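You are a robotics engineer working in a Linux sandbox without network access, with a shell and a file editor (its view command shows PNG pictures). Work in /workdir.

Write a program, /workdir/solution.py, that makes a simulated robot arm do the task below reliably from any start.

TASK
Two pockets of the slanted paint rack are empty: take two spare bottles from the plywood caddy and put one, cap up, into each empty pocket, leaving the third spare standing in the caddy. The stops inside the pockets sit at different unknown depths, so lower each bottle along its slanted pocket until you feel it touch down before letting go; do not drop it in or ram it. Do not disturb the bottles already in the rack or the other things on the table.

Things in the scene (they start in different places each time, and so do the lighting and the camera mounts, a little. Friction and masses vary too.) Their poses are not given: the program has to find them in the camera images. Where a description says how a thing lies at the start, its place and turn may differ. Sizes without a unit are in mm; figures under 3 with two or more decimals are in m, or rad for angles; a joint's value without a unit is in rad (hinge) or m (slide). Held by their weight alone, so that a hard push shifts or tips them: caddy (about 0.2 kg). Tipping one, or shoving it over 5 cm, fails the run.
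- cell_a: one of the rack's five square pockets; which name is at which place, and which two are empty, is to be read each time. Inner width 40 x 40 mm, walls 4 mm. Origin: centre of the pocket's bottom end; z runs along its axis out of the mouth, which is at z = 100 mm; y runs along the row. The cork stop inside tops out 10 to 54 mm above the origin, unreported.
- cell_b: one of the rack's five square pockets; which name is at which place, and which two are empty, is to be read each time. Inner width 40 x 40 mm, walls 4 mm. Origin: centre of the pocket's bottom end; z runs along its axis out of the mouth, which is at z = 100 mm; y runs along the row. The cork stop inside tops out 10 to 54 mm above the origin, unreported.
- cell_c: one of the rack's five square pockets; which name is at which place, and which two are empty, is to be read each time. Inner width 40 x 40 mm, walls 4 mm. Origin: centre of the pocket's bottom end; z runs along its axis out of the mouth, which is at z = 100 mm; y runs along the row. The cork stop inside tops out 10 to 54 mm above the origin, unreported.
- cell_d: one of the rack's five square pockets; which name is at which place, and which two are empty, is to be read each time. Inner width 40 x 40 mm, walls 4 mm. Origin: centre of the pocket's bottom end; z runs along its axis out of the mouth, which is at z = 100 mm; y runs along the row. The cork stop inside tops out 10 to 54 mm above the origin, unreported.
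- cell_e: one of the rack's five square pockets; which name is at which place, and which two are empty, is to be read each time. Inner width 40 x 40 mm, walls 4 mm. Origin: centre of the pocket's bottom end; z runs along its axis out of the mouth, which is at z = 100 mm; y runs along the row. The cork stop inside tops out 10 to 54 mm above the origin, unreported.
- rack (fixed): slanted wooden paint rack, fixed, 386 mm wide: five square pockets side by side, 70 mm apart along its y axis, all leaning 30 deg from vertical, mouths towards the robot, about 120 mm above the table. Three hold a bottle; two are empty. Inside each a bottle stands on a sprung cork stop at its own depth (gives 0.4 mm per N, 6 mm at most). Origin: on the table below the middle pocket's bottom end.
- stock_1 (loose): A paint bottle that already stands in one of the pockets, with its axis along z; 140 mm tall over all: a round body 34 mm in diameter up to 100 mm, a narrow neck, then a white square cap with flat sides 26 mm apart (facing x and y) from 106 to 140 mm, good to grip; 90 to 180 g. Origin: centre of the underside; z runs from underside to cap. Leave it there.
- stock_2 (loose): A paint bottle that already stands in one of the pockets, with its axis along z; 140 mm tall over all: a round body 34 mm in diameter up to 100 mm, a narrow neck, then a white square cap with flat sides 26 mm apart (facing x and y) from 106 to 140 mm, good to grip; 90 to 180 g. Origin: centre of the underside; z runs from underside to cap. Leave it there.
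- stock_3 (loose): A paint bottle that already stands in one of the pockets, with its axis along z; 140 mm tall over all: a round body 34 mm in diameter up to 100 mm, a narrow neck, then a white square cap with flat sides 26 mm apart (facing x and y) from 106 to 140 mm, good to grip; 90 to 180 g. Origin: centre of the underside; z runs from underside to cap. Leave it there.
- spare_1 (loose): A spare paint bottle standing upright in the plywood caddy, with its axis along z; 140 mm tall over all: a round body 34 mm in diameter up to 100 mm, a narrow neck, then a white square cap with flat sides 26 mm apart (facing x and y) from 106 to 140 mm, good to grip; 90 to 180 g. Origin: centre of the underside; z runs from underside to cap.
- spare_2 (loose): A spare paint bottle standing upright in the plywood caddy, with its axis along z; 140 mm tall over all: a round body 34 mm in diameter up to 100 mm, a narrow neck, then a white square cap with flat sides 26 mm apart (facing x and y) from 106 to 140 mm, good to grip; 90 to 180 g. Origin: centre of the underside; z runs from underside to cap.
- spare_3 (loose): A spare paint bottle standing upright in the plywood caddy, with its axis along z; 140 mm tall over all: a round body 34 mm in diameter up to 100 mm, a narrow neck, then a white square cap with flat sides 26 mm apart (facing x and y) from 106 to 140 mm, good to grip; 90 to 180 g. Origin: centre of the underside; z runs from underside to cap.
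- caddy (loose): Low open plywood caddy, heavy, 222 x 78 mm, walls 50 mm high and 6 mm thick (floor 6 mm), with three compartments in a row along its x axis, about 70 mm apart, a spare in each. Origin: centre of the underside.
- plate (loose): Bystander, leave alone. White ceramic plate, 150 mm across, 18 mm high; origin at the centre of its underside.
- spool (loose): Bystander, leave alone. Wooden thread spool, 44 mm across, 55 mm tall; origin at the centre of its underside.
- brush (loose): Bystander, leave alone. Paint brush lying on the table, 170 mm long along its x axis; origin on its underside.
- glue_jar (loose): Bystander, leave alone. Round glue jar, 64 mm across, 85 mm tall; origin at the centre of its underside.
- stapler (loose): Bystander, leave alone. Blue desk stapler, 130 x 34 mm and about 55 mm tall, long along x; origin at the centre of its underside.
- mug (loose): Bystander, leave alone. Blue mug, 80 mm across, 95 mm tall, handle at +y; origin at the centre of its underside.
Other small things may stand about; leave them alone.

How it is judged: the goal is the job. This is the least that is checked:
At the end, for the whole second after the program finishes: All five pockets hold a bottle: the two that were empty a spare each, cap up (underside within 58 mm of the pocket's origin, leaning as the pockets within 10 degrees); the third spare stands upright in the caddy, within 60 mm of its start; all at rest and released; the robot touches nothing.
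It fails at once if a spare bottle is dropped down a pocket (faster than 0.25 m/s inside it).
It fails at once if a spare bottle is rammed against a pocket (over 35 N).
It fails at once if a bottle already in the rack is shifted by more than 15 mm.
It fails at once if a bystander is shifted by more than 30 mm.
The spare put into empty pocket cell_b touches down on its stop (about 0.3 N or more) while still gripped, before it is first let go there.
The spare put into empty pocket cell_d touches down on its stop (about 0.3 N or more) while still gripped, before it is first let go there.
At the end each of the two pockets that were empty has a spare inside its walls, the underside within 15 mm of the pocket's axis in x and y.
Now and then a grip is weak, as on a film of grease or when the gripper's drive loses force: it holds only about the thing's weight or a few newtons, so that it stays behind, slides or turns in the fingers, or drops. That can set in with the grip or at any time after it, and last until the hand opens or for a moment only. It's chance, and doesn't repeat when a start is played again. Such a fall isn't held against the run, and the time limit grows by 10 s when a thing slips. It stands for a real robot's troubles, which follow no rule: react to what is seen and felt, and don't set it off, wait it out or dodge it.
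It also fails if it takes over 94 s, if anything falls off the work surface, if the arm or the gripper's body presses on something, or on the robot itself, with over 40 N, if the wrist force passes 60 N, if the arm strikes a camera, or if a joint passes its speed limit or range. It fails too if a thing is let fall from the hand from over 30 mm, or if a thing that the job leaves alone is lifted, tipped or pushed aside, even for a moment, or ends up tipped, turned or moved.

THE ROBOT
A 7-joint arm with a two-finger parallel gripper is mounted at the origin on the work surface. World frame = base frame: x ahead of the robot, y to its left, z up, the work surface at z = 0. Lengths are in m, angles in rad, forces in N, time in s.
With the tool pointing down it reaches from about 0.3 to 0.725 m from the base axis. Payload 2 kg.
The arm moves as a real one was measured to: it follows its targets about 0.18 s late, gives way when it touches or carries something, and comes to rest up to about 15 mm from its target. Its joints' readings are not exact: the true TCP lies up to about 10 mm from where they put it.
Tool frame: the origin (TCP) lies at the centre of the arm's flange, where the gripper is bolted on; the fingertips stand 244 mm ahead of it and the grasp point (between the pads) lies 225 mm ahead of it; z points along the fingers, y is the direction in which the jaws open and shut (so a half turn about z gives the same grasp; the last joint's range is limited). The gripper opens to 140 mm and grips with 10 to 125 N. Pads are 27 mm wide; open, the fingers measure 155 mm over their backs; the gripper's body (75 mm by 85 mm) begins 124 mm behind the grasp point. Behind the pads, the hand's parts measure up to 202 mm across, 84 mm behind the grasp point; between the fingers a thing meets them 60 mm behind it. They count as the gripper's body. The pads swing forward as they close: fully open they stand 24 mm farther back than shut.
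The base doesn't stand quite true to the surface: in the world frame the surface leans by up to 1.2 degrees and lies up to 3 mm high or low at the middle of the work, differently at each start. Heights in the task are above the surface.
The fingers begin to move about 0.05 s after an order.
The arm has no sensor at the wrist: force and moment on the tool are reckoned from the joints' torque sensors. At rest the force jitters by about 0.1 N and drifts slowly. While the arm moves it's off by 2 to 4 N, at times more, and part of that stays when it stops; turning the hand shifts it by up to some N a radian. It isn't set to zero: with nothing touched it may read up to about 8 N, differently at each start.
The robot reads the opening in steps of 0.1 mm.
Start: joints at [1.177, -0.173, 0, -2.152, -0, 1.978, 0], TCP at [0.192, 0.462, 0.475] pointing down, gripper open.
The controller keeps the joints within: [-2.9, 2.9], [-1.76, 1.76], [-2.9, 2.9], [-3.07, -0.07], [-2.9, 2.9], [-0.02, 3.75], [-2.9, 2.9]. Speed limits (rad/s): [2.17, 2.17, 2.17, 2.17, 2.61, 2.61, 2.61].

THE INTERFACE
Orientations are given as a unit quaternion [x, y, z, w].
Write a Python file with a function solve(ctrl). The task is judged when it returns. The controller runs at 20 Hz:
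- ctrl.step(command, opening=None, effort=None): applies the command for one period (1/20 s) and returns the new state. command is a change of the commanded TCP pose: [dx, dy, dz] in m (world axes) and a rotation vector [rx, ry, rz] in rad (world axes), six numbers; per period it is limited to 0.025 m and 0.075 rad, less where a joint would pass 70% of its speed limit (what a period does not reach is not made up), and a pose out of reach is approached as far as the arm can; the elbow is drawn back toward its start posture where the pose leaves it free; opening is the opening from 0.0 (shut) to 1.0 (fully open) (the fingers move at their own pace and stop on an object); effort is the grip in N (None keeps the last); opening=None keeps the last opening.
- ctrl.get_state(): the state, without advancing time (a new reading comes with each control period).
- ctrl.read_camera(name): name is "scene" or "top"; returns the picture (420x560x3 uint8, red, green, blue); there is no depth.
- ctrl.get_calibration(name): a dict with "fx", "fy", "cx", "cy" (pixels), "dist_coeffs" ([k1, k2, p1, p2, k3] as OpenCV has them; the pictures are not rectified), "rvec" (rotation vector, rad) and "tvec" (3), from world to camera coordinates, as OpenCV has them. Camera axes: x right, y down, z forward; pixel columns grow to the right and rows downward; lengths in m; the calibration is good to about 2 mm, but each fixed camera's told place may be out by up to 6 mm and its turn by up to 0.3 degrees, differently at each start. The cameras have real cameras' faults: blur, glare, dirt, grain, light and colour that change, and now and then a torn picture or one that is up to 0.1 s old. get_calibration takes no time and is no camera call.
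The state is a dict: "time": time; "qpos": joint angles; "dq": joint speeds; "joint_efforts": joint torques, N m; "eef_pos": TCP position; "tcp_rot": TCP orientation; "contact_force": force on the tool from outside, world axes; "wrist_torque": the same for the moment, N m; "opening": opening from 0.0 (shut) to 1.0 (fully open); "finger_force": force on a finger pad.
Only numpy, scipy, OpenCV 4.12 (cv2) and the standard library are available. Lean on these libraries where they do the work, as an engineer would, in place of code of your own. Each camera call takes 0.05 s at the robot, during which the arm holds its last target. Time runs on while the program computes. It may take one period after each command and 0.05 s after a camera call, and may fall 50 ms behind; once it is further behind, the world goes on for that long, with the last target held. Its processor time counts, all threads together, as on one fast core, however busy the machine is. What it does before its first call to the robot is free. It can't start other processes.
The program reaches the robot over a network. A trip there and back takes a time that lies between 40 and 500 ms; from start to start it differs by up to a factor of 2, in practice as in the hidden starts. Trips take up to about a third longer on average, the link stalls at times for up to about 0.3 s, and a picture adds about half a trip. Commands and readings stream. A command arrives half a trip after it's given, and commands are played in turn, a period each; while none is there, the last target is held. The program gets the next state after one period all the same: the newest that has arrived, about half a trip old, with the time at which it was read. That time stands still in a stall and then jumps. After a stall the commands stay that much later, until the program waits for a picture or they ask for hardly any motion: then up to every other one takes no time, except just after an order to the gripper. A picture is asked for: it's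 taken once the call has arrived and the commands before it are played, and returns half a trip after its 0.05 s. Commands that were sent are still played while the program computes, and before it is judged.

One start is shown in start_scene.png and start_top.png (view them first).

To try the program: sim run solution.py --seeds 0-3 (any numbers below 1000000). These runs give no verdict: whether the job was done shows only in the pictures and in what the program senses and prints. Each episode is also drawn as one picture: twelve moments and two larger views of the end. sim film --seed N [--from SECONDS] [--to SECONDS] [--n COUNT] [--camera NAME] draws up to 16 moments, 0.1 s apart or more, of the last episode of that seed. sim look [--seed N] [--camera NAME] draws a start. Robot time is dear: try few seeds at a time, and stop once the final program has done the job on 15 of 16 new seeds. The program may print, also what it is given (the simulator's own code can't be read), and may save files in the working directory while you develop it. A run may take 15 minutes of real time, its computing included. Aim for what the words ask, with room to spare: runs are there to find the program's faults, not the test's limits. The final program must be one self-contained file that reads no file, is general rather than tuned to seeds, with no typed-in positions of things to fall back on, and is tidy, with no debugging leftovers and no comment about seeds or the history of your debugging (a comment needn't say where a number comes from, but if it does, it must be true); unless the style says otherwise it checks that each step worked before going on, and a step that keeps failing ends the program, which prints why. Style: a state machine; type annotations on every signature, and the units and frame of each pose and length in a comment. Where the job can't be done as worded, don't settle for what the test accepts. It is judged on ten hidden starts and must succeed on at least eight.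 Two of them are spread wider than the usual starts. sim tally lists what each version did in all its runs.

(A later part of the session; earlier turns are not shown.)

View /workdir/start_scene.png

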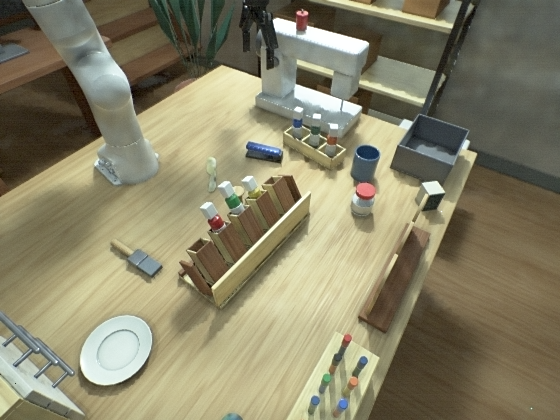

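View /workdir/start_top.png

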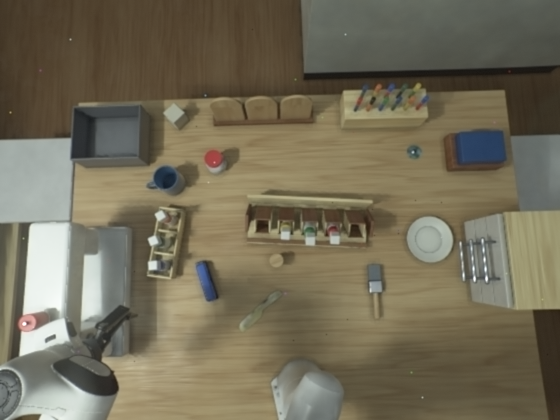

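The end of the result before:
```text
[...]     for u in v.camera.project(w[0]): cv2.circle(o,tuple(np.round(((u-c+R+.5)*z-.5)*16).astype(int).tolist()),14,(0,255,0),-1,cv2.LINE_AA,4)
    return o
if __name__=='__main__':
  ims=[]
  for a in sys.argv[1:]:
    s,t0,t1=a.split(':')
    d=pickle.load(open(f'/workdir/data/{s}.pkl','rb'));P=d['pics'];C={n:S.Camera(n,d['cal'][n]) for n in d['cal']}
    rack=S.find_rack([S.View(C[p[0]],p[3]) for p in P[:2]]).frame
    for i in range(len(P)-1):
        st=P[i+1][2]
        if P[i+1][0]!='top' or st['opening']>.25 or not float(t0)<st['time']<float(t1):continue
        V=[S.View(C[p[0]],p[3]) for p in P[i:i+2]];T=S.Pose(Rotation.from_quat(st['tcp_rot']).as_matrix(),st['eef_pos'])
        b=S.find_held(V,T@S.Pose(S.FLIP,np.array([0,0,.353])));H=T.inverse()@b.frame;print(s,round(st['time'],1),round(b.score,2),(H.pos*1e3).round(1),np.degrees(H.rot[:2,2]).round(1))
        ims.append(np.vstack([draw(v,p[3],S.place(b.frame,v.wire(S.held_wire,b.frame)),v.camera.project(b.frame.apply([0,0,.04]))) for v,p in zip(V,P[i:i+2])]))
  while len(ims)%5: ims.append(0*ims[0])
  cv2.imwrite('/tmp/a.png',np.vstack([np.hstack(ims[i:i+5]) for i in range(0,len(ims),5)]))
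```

```bash
cd /workdir && cat > dev/ov.py <<'E'
import sys,pickle,numpy as np,cv2
sys.path.insert(0,'/workdir');sys.path.insert(0,'/workdir/dev');import solution as S
from heldview import draw
from scipy.spatial.transform import Rotation
np.set_printoptions(suppress=True,precision=1)
s=sys.argv[1]
d=pickle.load(open(f'/workdir/data/run{s}.pkl','rb'));P=d['pics'];C={n:S.Camera(n,d['cal'][n]) for n in d['cal']}
V0=[S.View(C[p[0]],p[3]) for p in P[:2]];c0=[v.camera.centre.copy() for v in V0]
rack=S.find_rack(V0).frame
print('cam shift',(V0[0].camera.centre-c0[0])*1e3,'rack rot',np.degrees(Rotation.from_matrix(rack.rot).as_euler('xyz')))
cv2.imwrite('/tmp/b.png',np.hstack([draw(v,p[3],S.place(rack,v.wire(S.rack_wire,rack)),v.camera.project(rack.apply([-.02,0,.08])),z=6,R=75) for v,p in zip(V0,P)]))
ims=[]
for i in range(len(P)-1):
    st=P[i+1][2]
    if P[i+1][0]!='top' or st['opening']>.25:continue
    V=[S.View(C[p[0]],p[3]) for p in P[i:i+2]];T=S.Pose(Rotation.from_quat(st['tcp_rot']).as_matrix(),np.array(st['eef_pos']))
    g=T@S.Pose(S.FLIP,np.array([0,0,.353]))
    b=S.find_held(V,g,g.rot,.03);H=T.inverse()@b.frame
    print(s,round(st['time'],1),round(b.score,2),'world off',(b.frame.pos-g.pos)*1e3,'tool',H.pos*1e3,np.degrees(H.rot[:2,2]),[round(float(v.evidence(S.held_wire,b.frame)),2) for v in V])
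    k=np.argmin([np.linalg.norm((rack@p).apply([0,0,.14])-b.frame.pos) for p in S.POCKETS]);pk=rack@S.POCKETS[k]
    print('   rays in pocket',[S.unit(pk.inverse().apply(v.camera.centre))*10 for v in V])
    ims.append(np.vstack([draw(v,p[3],S.join([S.place(b.frame,v.wire(S.held_wire,b.frame)),S.place(pk,S.rectangle(.02,.02,.1,.004))]),v.camera.project(b.frame.apply([0,0,.01])),z=9,R=30) for v,p in zip(V,P[i:i+2])]))
cv2.imwrite('/tmp/a.png',np.hstack(ims))
E
python3 dev/ov.py 103
```

View /tmp/b.png

View /tmp/a.png

```text
cam shift [4.9 4.  0.7] rack rot [0.7 0.7 8.1]
103 15.8 0.47 world off [-10.4  -5.7  -9.2] tool [  4.4  14.1 355.8] [-0.4  0.4] [0.48, 0.26]
   rays in pocket [array([ 6.4, -4. ,  6.6]), array([3.1, 2. , 9.3])]
103 40.8 0.5 world off [-13.9   1.2  -8.8] tool [ -3.1  16.1 354.3] [0.  0.2] [0.55, 0.26]
   rays in pocket [array([ 5.7, -5.7,  5.9]), array([3.2, 0.2, 9.5])]
```

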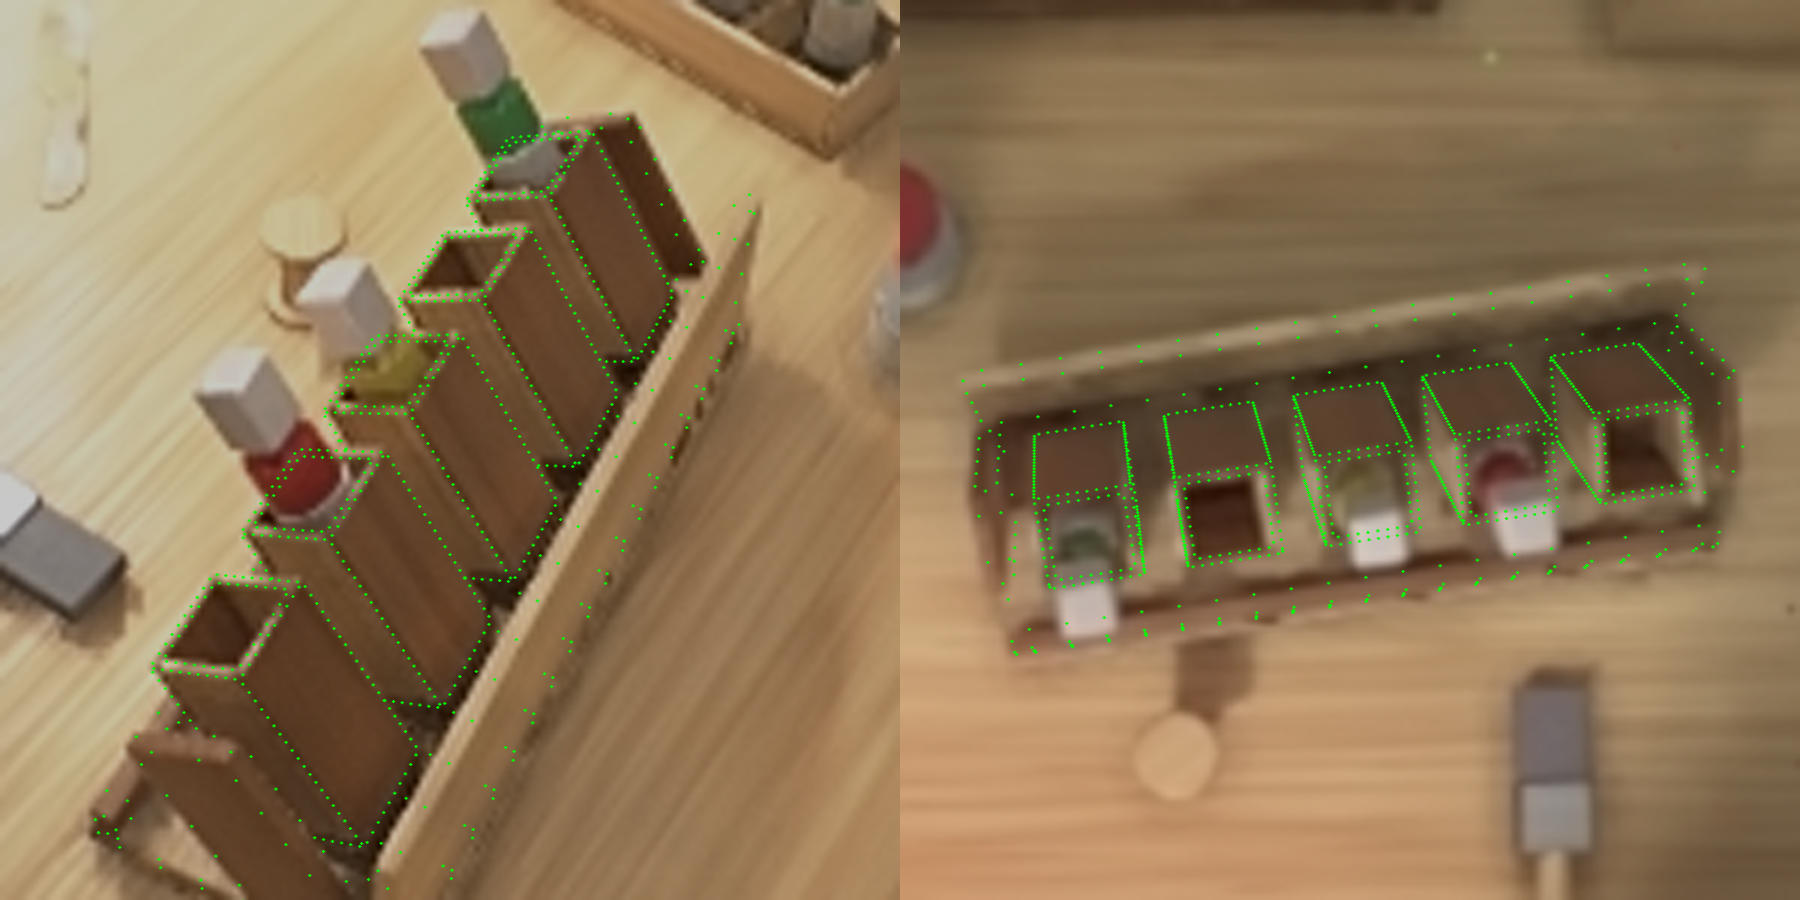

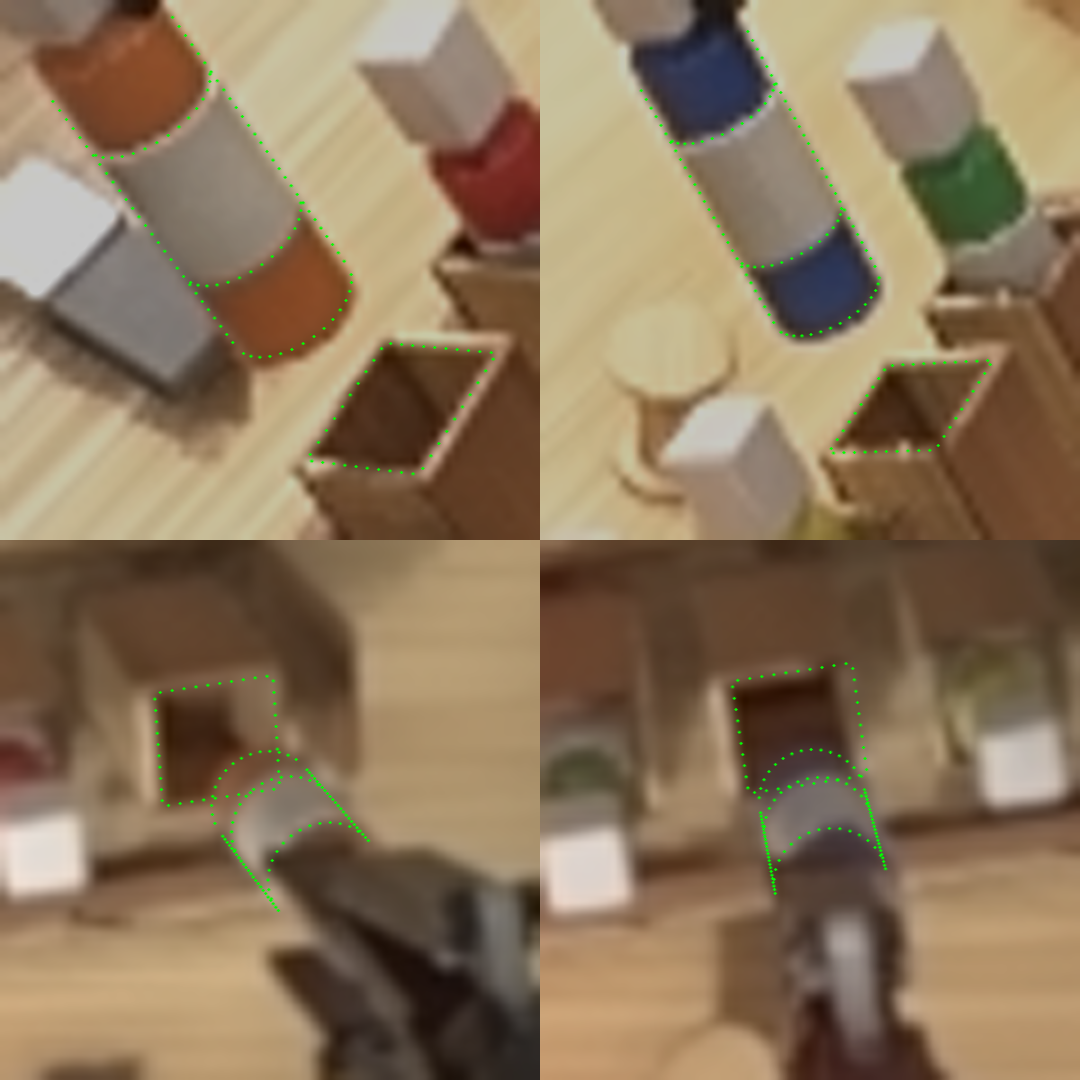

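```bash
cd /workdir && python3 dev/show.py 103 38 64 && python3 - <<'E'
import sys,pickle,numpy as np,cv2
sys.path.insert(0,'/workdir');import solution as S
from scipy.spatial.transform import Rotation
np.set_printoptions(suppress=True,precision=1)
d=pickle.load(open(f'/workdir/data/run103.pkl','rb'));P=d['pics'];C={n:S.Camera(n,d['cal'][n]) for n in d['cal']}
V0=[S.View(C[p[0]],p[3]) for p in P[:2]];rack=S.find_rack(V0).frame
pk=rack@S.POCKETS[3]
for p in P:
    st=p[2]
    if st['opening']>.25 or st['time']<38: continue
    v=S.View(C[p[0]],p[3]);T=S.Pose(Rotation.from_quat(st['tcp_rot']).as_matrix(),np.array(st['eef_pos']))
    g=T@S.Pose(S.FLIP,np.array([-.0031,.0161,.3543]))
    b=S.find_held([v],g,g.rot,.03);r=S.unit(b.frame.pos-v.camera.centre);e=b.frame.pos-g.pos;e-=r*(e@r)
    print(p[0],round(st['time'],1),round(b.score,2),pk.inverse().apply(g.pos)*1e3,pk.rot.T@e*1e3)
for p in P[-2:]:
    v=S.View(C[p[0]],p[3]);r=S.refine([v],S.rack_wire,rack,[.002]*3+[0,0,0],.1);ray=S.unit(rack.pos-v.camera.centre);e=r.frame.pos-rack.pos;print(p[0],(e-ray*(e@ray))*1e3)
E
```

View /tmp/a.png

```text
scene 40.4 0.64 [ -9.    0.7 142.4] [-0.1  0.   0.2]
top 40.8 0.34 [ -8.9   0.5 142.4] [-0.6  2.2  0.2]
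scene 47.2 0.62 [  5.7  -1.8 126. ] [-1.  -0.4  0.7]
scene [ 0.1 -0.2 -0.2]
top [-0.1  0.7 -0.1]
```

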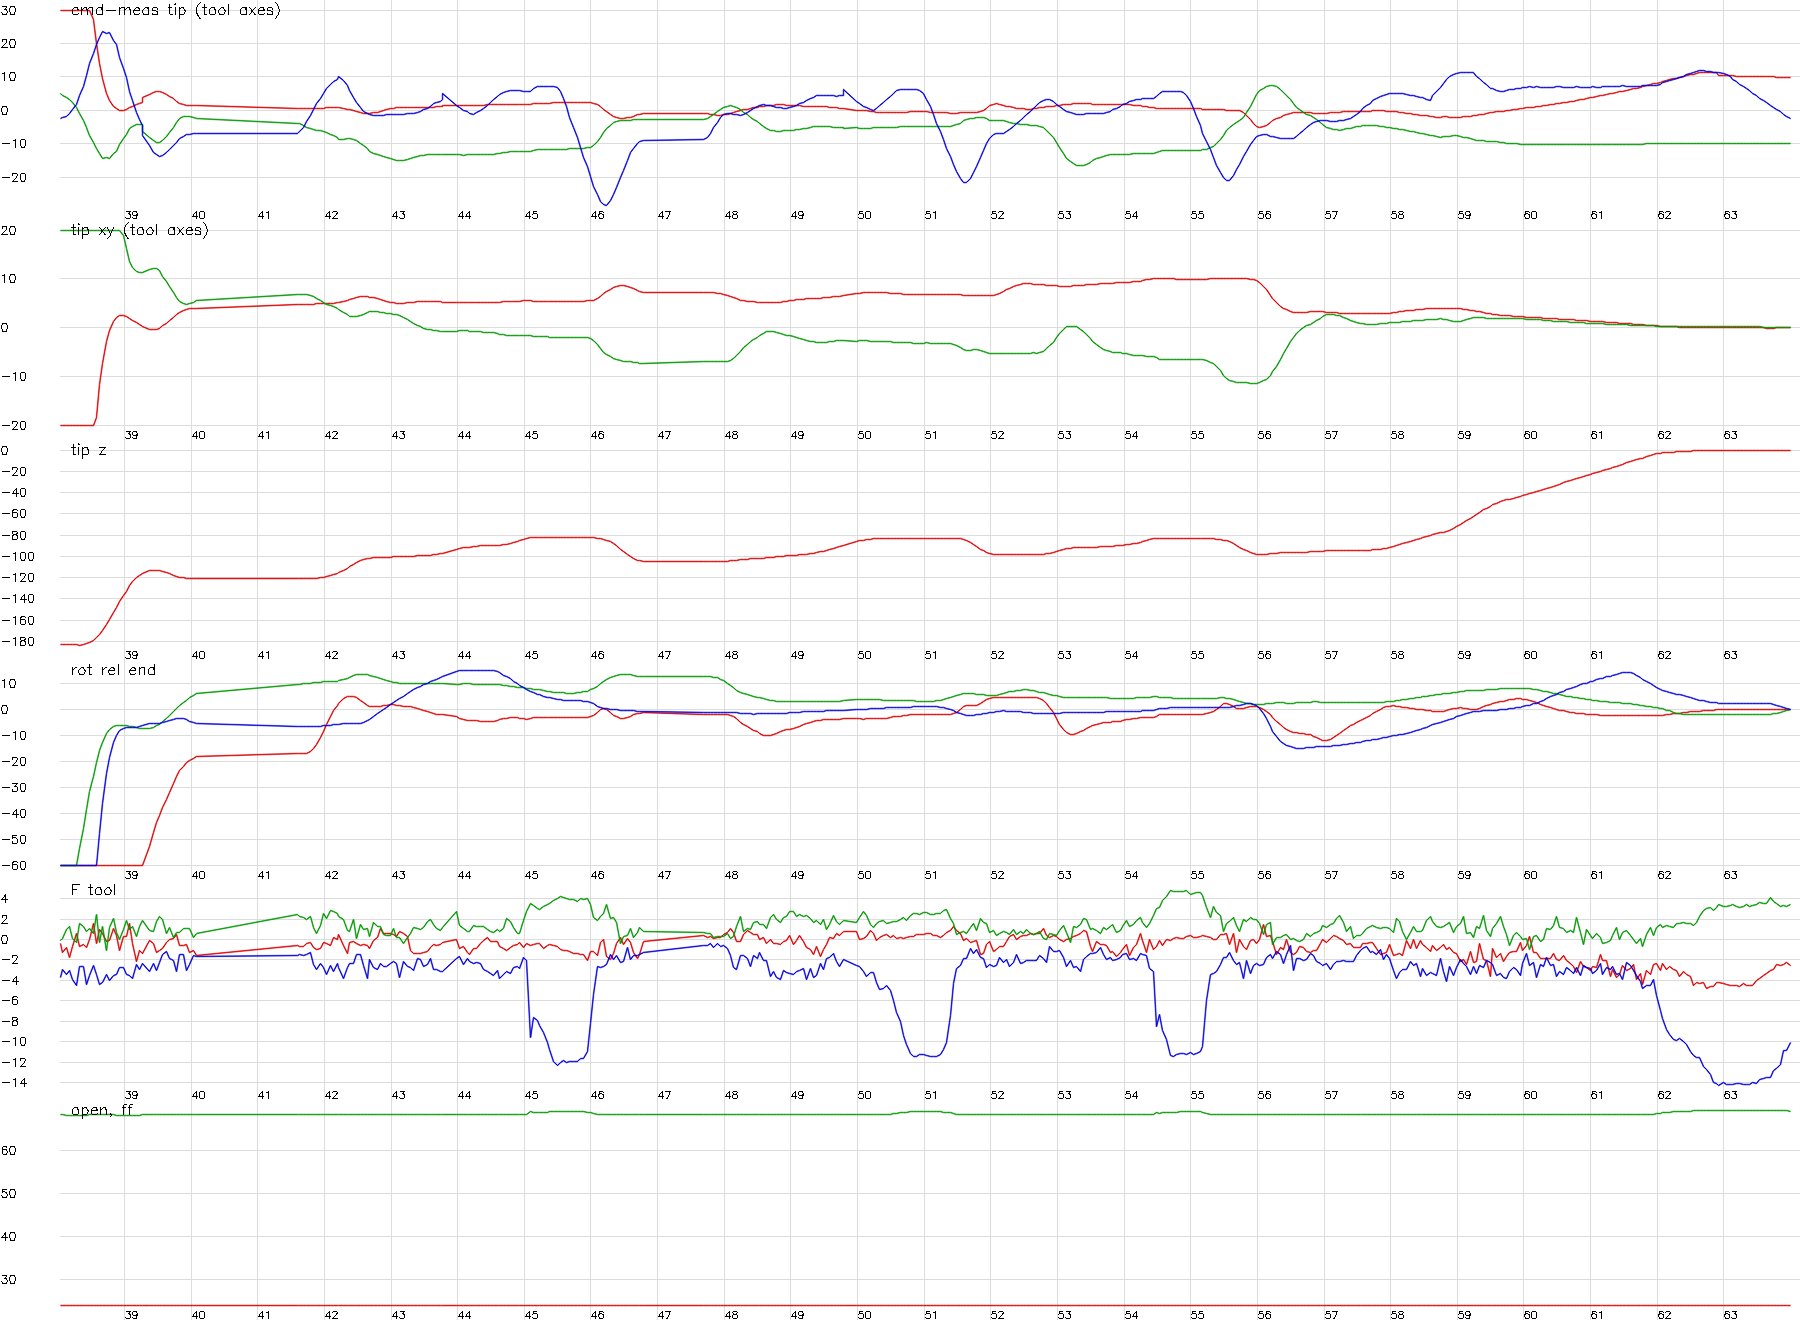

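```bash
cd /workdir && cat dev/h_rim.py; cat > dev/mom.py <<'E'
import sys,pickle,numpy as np,cv2
sys.path.insert(0,'/workdir');import solution as S
from scipy.spatial.transform import Rotation
np.set_printoptions(suppress=True,precision=1)
for s in sys.argv[1:]:
    d=pickle.load(open(f'/workdir/data/run{s}.pkl','rb'));P=d['pics'];C={n:S.Camera(n,d['cal'][n]) for n in d['cal']}
    if not d.get('med'): P=P[1::3]
    rack=S.find_rack([S.View(C[p[0]],p[3]) for p in P[:2]]).frame
    L=d['log'];g=lambda k:np.array([l[3][k] for l in L]);t=g('time')
    R=Rotation.from_quat(g('tcp_rot'));r=R.apply([0,0,.353]);tip=g('eef_pos')+r
    pk=rack@S.POCKETS[2];F=g('contact_force')@pk.rot;M=(g('wrist_torque')-np.cross(r,g('contact_force')))@pk.rot
    h=pk.inverse().apply(tip);h[:,1]=(h[:,1]+.035)%.07-.035
    i=20
    while i<len(t)-10:
        if .08<h[i,2]<.125 and abs(h[i,0])<.03 and g('opening')[i]<.22 and F[i,2]-F[i-20:i-10,2].mean()>6.5:
            a=slice(i-20,i-10);b=slice(i+3,i+8)
            dF=F[b].mean(0)-F[a].mean(0);dM=M[b].mean(0)-M[a].mean(0)
            print(s,round(t[i],1),'at',h[i+5]*1e3,'dF',dF,'contact',np.array([-dM[1],dM[0]])/dF[2]*1e3,'sd',M[a].std(0)/dF[2]*1e3);i+=30
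        elif h[i-1,2]>.085>=h[i,2] and abs(h[i,0])<.03 and g('opening')[i]<.22: print(s,round(t[i],1),'  in',h[i]*1e3);i+=5
        i+=1
E
python3 dev/mom.py 103 12 13 4 5 6 7 8 9 10 11
```

```text

_lh=Job.locate_held
def _bad(self):
    f=_lh(self)
    if self.rim_touches==0:
        ray=unit(f.frame.pos-self.cameras[0].centre);k=.009 if len(self.empty)==2 else -.009
        print('   true-ish underside',(self.pocket.inverse().apply(f.frame.pos)*1e3).round(1),'held',(self.arm.tool.inverse().apply(f.frame.pos)*1e3).round(1),'bias',(self.pocket.rot.T@ray*k*1e3).round(1))
        return Sighting(f.frame.shifted(k*ray),f.score)
    print('   felt held',(self.arm.tool.inverse().apply(f.frame.pos)*1e3).round(1))
    return f
Job.locate_held=_bad
103 21.4   in [12.3  4.4 84.9]
103 45.1 at [ 16.7  -2.7 105.3] dF [-2.4 -0.1  7.4] contact [-23.4 -11.3] sd [ 9.3 12.2  9.9]
103 50.7 at [ 18.   -3.9 105.6] dF [-0.6 -0.   8.9] contact [-73.1 -31.8] sd [8.6 8.8 6.8]
103 54.5 at [ 21.4  -7.2 105.9] dF [-3.6 -1.   9.4] contact [-30.1  -6.2] sd [9.6 5.2 6.9]
103 59.3   in [12.9 -0.5 83.1]
12 16.7 at [ 15.9 -10.  109.6] dF [0.6 0.3 5. ] contact [-255.5  -27.6] sd [ 53.7 107.7  17.2]
12 21.7 at [ 12.5  -7.7 109.2] dF [-1.5 -0.2  8. ] contact [-88.7  16.9] sd [47.1 35.3 15. ]
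12 27.7 at [ 14.3  -8.  109.4] dF [-1.7 -0.3  6.8] contact [-37.2  29.8] sd [56.3 53.5 16.6]
12 34.8   in [ 8.1 -4.7 83.2]
12 58.2 at [  1.7   4.4 104. ] dF [-1.9 -1.8  6.9] contact [-55.6  25.4] sd [50.4 45.2 13.3]
12 73.0 at [ 12.8  -5.8 104.5] dF [-2.3 -0.6  7. ] contact [-53.8 -29. ] sd [32.3 58.6 11.5]
12 81.5   in [ 8.9 -3.6 83.7]
13 19.7 at [13.8 -3.4 96.7] dF [-1.3  0.2  6.3] contact [-1.1 21.5] sd [22.7 17.9  6.7]
13 26.0 at [10.4 -2.1 96.6] dF [-2.2  0.4  6.8] contact [  3.3 -43.3] sd [33.5 32.7 13.6]
13 41.3   in [ 4.4  2.1 82.7]
13 65.8 at [ 2.9  7.  95.3] dF [-1.6 -1.7  9.4] contact [-44.9  55.3] sd [15.7 20.9  8. ]
13 72.8   in [ 8.3  4.1 84.3]
4 19.6   in [ 7.2 -1.3 84.7]
4 44.0   in [ 8.2 -6.3 85. ]
5 18.4   in [11.3 -1.7 84.7]
5 45.9   in [11.3  4.  83.9]
6 21.4   in [ 1.5  0.6 84.1]
6 46.9   in [ 7.   1.8 84.5]
7 19.8   in [-0.5 -2.1 84.3]
7 42.7   in [ 4.5 -7.9 84.1]
8 20.0   in [ 8.6  3.6 84.6]
8 49.2   in [ 8.3  6.2 83.1]
9 22.6   in [ -2.5 -13.3  83. ]
9 53.8   in [ 3.4  0.3 84. ]
10 18.6   in [-0.9 -7.9 84.2]
10 41.1   in [ 5.5 -2.8 83.6]
11 19.6   in [ 7.6 -7.4 84.6]
11 45.1   in [12.1 -4.5 84.1]
```

```bash
cd /workdir && cat > /tmp/e.py <<'E'
from ed import *
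between('\n    def at_height','\n\ndef turn(','')
rep('''def grip_pose(pitch''','''def millimetres(vector: Array) -> str:
    """A vector (m) as text, in mm."""
    return "(" + ", ".join(f"{1000 * value:.1f}" for value in vector) + ") mm"


def grip_pose(pitch''')
rep('''f"rack at {self.rack.pos.round(3)} m (score''','''f"rack at {millimetres(self.rack.pos)} (score''')
rep('''f"caddy at {self.caddy.pos.round(3)} m (score''','''f"caddy at {millimetres(self.caddy.pos)} (score''')
rep('''{(1000 * self.offset).round(1)} mm off''','''{millimetres(self.offset)} off''')
rep('''{(1000 * seen).round(1)} mm in''','''{millimetres(seen)} in''')
rep('''{(1000 * here).round(1)} mm with''','''{millimetres(here)} with''')
rep('''{stray.frame.pos.round(3)} m, its''','''{millimetres(stray.frame.pos)}, its''')
rep('''            return np.mean([view.match(place(frame.shifted(side * values[6] * apart), wire), blurred).mean()
                            for view, wire, side in zip(views, wires, (1, -1))]) - 15 * tilt
''','''            placed = [place(frame.shifted(side * values[6] * apart), wire)
                      for wire, side in zip(wires, (1, -1))]
            matches = [view.match(wire, blurred).mean() for view, wire in zip(views, placed)]
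            return np.mean(matches) - 15 * tilt
''')
rep('''        (pose(), rectangle(CAP_HALF, CAP_HALF, CAP_SPAN[1], 0.005), np.arange(0, 90, 15), [0, 0, 0.1], 1)]''','''        (pose(), cap_top, np.arange(0, 90, 15), [0, 0, 0.1], 1)]''')
rep('''    sweeps = [  # bottle in a level frame, its wire from above, yaws, fitting steps, stripes' views''','''    cap_top = rectangle(CAP_HALF, CAP_HALF, CAP_SPAN[1], 0.005)  # m, bottle frame
    sweeps = [  # bottle in a level frame, its wire from above, yaws (deg), turns (rad), views to judge by''' .replace("views to judge by","views used"))
rep('''                arm.steer(arm.path([self.in_line(RIM_TOUCH + 0.016, here[:2])], 0.05), self.held.pos, axis)
''','''                above = self.in_line(RIM_TOUCH + 0.016, here[:2])  # world
                arm.steer(arm.path([above], 0.05), self.held.pos, axis)
''')
rep('''        if min(rack.score, caddy.score) < SEEN or caps[order[2]] - caps[order[1]] < 0.04 or len(seen) < 2:
''','''        two_empty = caps[order[2]] - caps[order[1]] > 0.04
        if min(rack.score, caddy.score) < SEEN or not two_empty or len(seen) < 2:
''')
rep('''    return max((bottle @ pose(yaw=k * np.pi / 2) for k in range(4)), key=lambda p: p.rot[:, 0] @ direction)
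''','''    options = [bottle @ pose(yaw=k * np.pi / 2) for k in range(4)]
    return max(options, key=lambda option: option.rot[:, 0] @ direction)
''')
save()
E
PYTHONPATH=dev python3 /tmp/e.py && sed -n 98,112p solution.py && awk 'length>105{print NR": "length}' solution.py; python3 dev/stray.py 15 | tail -1; sim run solution.py --seeds 200-203
```

```text

    def apply(self, points: Array) -> Array:
        """Points (m) from this frame into the parent frame."""
        return np.asarray(points) @ self.rot.T + self.pos

    def inverse(self) -> Pose:
        return Pose(self.rot.T, -self.rot.T @ self.pos)

    def shifted(self, shift: Array) -> Pose:
        """The same frame, moved by shift (m, parent frame)."""
        return Pose(self.rot, self.pos + shift)


def turn(rotvec: Array) -> Array:
    """Rotation matrix of a rotation vector (rad)."""
  table 0.0 0.41 [0.413 0.054 0.011] [-0.985  0.174  0.   ] [-0.202  0.05   0.015]
seed 200: ran (64.1 s, 3.88 s of it while the program computed)
  peaks (forces smoothed over 0.04 s; joint_speed as a share of its limit): {'wrist_N': 10.28, 'joint_speed': 0.62}
  printed:
      2.5 s  rack at (625.8, -123.8, 4.3) mm (score 0.29, caps [0.   0.25 0.36 0.04 0.34]), caddy at (493.8, 231.3, -2.1) mm (score 0.28, spares [0.39 0.39 0.46])
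      5.6 s  the arm's reading is (-5.1, -3.1, -0.3) mm off (score 0.70)
      8.2 s  gripped 23.6 mm with 68 N
     15.1 s  underside at (-0.9, 13.7, 142.2) mm in the pocket's frame, 0.6 deg askew (score 0.45)
     21.8 s  borne at (0.8, 0.9, 38.1) mm with 10.0 N
     26.4 s  let go; its cap shows in the pocket with score 0.27
     30.2 s  the arm's reading is (-5.5, -2.3, 0.8) mm off (score 0.54)
     32.8 s  gripped 24.1 mm with 69 N
     39.9 s  underside at (-8.5, -0.1, 146.1) mm in the pocket's frame, 1.3 deg askew (score 0.46)
     43.9 s  borne at (0.5, -0.1, 103.2) mm with 8.3 N
     46.1 s  underside at (7.7, -5.0, 127.2) mm in the pocket's frame, 1.1 deg askew (score 0.56)
     52.9 s  borne at (-1.2, 2.4, 35.7) mm with 11.2 N
     57.3 s  let go; its cap shows in the pocket with score 0.25
     62.6 s  caps in the pockets [0.3  0.26 0.36 0.38 0.35]
     62.8 s  done: both pockets are filled, and the third spare stands in the caddy
seed 201: ran (60.6 s, 3.71 s of it while the program computed)
  peaks (forces smoothed over 0.04 s; joint_speed as a share of its limit): {'wrist_N': 11.55, 'joint_speed': 0.5}
  printed:
      2.5 s  rack at (608.1, -125.7, -5.0) mm (score 0.30, caps [0.26 0.01 0.29 0.01 0.3 ]), caddy at (410.1, 314.1, -8.2) mm (score 0.28, spares [0.46 0.45 0.44])
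      6.2 s  the arm's reading is (-1.7, -0.2, -0.2) mm off (score 0.61)
      8.7 s  gripped 23.9 mm with 69 N
     15.8 s  underside at (-3.6, 2.0, 146.0) mm in the pocket's frame, 0.9 deg askew (score 0.48)
     24.1 s  borne at (1.6, 0.5, 18.5) mm with 10.5 N
     29.0 s  let go; its cap shows in the pocket with score 0.30
     32.6 s  the arm's reading is (-1.8, 0.0, 0.2) mm off (score 0.62)
     35.3 s  gripped 23.9 mm with 68 N
     42.2 s  underside at (-4.4, 14.6, 143.6) mm in the pocket's frame, 0.1 deg askew (score 0.40)
     45.5 s  underside at (1.7, -1.5, 129.3) mm in the pocket's frame, 0.6 deg askew (score 0.42)
     51.0 s  borne at (0.1, 1.2, 34.9) mm with 10.9 N
     55.5 s  let go; its cap shows in the pocket with score 0.27
     59.1 s  caps in the pockets [0.26 0.3  0.29 0.29 0.3 ]
     59.3 s  done: both pockets are filled, and the third spare stands in the caddy
seed 202: ran (75.9 s, 3.82 s of it while the program computed)
  peaks (forces smoothed over 0.04 s; joint_speed as a share of its limit): {'wrist_N': 14.58, 'joint_speed': 0.4}
  printed:
      2.2 s  rack at (534.0, -2.8, -5.6) mm (score 0.26, caps [0.27 0.3  0.05 0.3  0.03]), caddy at (398.8, 322.2, -11.1) mm (score 0.30, spares [0.31 0.35 0.36])
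      5.4 s  the arm's reading is (-4.6, -4.7, -7.3) mm off (score 0.37)
      7.9 s  gripped 23.9 mm with 68 N
     14.5 s  underside at (-2.6, 5.5, 144.6) mm in the pocket's frame, 1.1 deg askew (score 0.47)
     22.4 s  borne at (-1.3, 2.9, 10.6) mm with 12.4 N
     26.9 s  let go; its cap shows in the pocket with score 0.21
     30.4 s  the arm's reading is (-4.1, -4.7, -7.7) mm off (score 0.38)
     33.4 s  gripped 23.7 mm with 70 N
     33.7 s  the grip has gone weak: putting the bottle back
     39.7 s  caps in the pockets [0.28 0.31 0.27 0.29 0.02]
     39.8 s  the loose spare is at (398.1, 325.1, -2.8) mm, its axis along [0. 0. 1.] (score 0.36)
     43.1 s  the arm's reading is (-4.6, -4.7, -7.3) mm off (score 0.41)
     45.9 s  gripped 23.8 mm with 68 N
     52.4 s  underside at (-4.5, 2.6, 145.0) mm in the pocket's frame, 1.3 deg askew (score 0.41)
     55.4 s  borne at (-0.5, -0.2, 103.8) mm with 8.4 N
     57.7 s  underside at (2.1, -2.1, 123.6) mm in the pocket's frame, 1.1 deg askew (score 0.41)
     65.6 s  borne at (-1.5, 4.1, 34.2) mm with 12.3 N
     69.5 s  let go; its cap shows in the pocket with score 0.21
     74.4 s  caps in the pockets [0.28 0.31 0.29 0.3  0.27]
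     74.6 s  done: both pockets are filled, and the third spare stands in the caddy
seed 203: ran (71.5 s, 11.07 s of it while the program computed)
  peaks (forces smoothed over 0.04 s; joint_speed as a share of its limit): {'wrist_N': 11.46, 'joint_speed': 0.59}
  printed:
      2.4 s  rack at (576.5, -125.5, -7.1) mm (score 0.23, caps [0.23 0.02 0.24 0.04 0.34]), caddy at (444.5, 251.8, -19.4) mm (score 0.23, spares [0.33 0.31 0.37])
      5.5 s  the arm's reading is (-1.6, 1.4, -4.3) mm off (score 0.56)
      8.0 s  gripped 24.2 mm with 69 N
     14.7 s  underside at (-3.9, 13.2, 144.9) mm in the pocket's frame, 0.7 deg askew (score 0.40)
     20.8 s  borne at (-0.1, 0.4, 55.1) mm with 10.4 N
     25.4 s  let go; its cap shows in the pocket with score 0.19
     28.8 s  the arm's reading is (-0.3, 2.2, -4.3) mm off (score 0.61)
     31.2 s  gripped 28.5 mm with 67 N
     37.7 s  the held bottle is not made out (score 0.24)
     39.7 s  the held bottle is not made out (score 0.29)
     41.9 s  the held bottle is not made out (score 0.29)
     43.9 s  the held bottle is not made out (score 0.32)
     45.8 s  the held bottle is not made out (score 0.32)
     47.7 s  the held bottle is not made out (score 0.32)
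     49.6 s  underside at (30.7, 18.5, 210.3) mm in the pocket's frame, 0.9 deg askew (score 0.33)
     53.8 s  the held bottle is not made out (score 0.32)
     55.9 s  the held bottle is not made out (score 0.27)
     57.9 s  the held bottle is not made out (score 0.31)
     60.0 s  the held bottle is not made out (score 0.32)
     62.0 s  the held bottle is not made out (score 0.31)
     64.0 s  the held bottle is not made out (score 0.32)
     66.0 s  underside at (33.2, -0.6, 185.3) mm in the pocket's frame, 0.3 deg askew (score 0.34)
     69.7 s  the held bottle is not made out (score 0.26)
     70.2 s  stopped: AIM keeps failing
seed 200 drawn, picture: /workdir/pics/film_59_200.png
seed 201 drawn, picture: /workdir/pics/film_59_201.png
seed 202 drawn, picture: /workdir/pics/film_59_202.png
seed 203 drawn, picture: /workdir/pics/film_59_203.png
4 run
```

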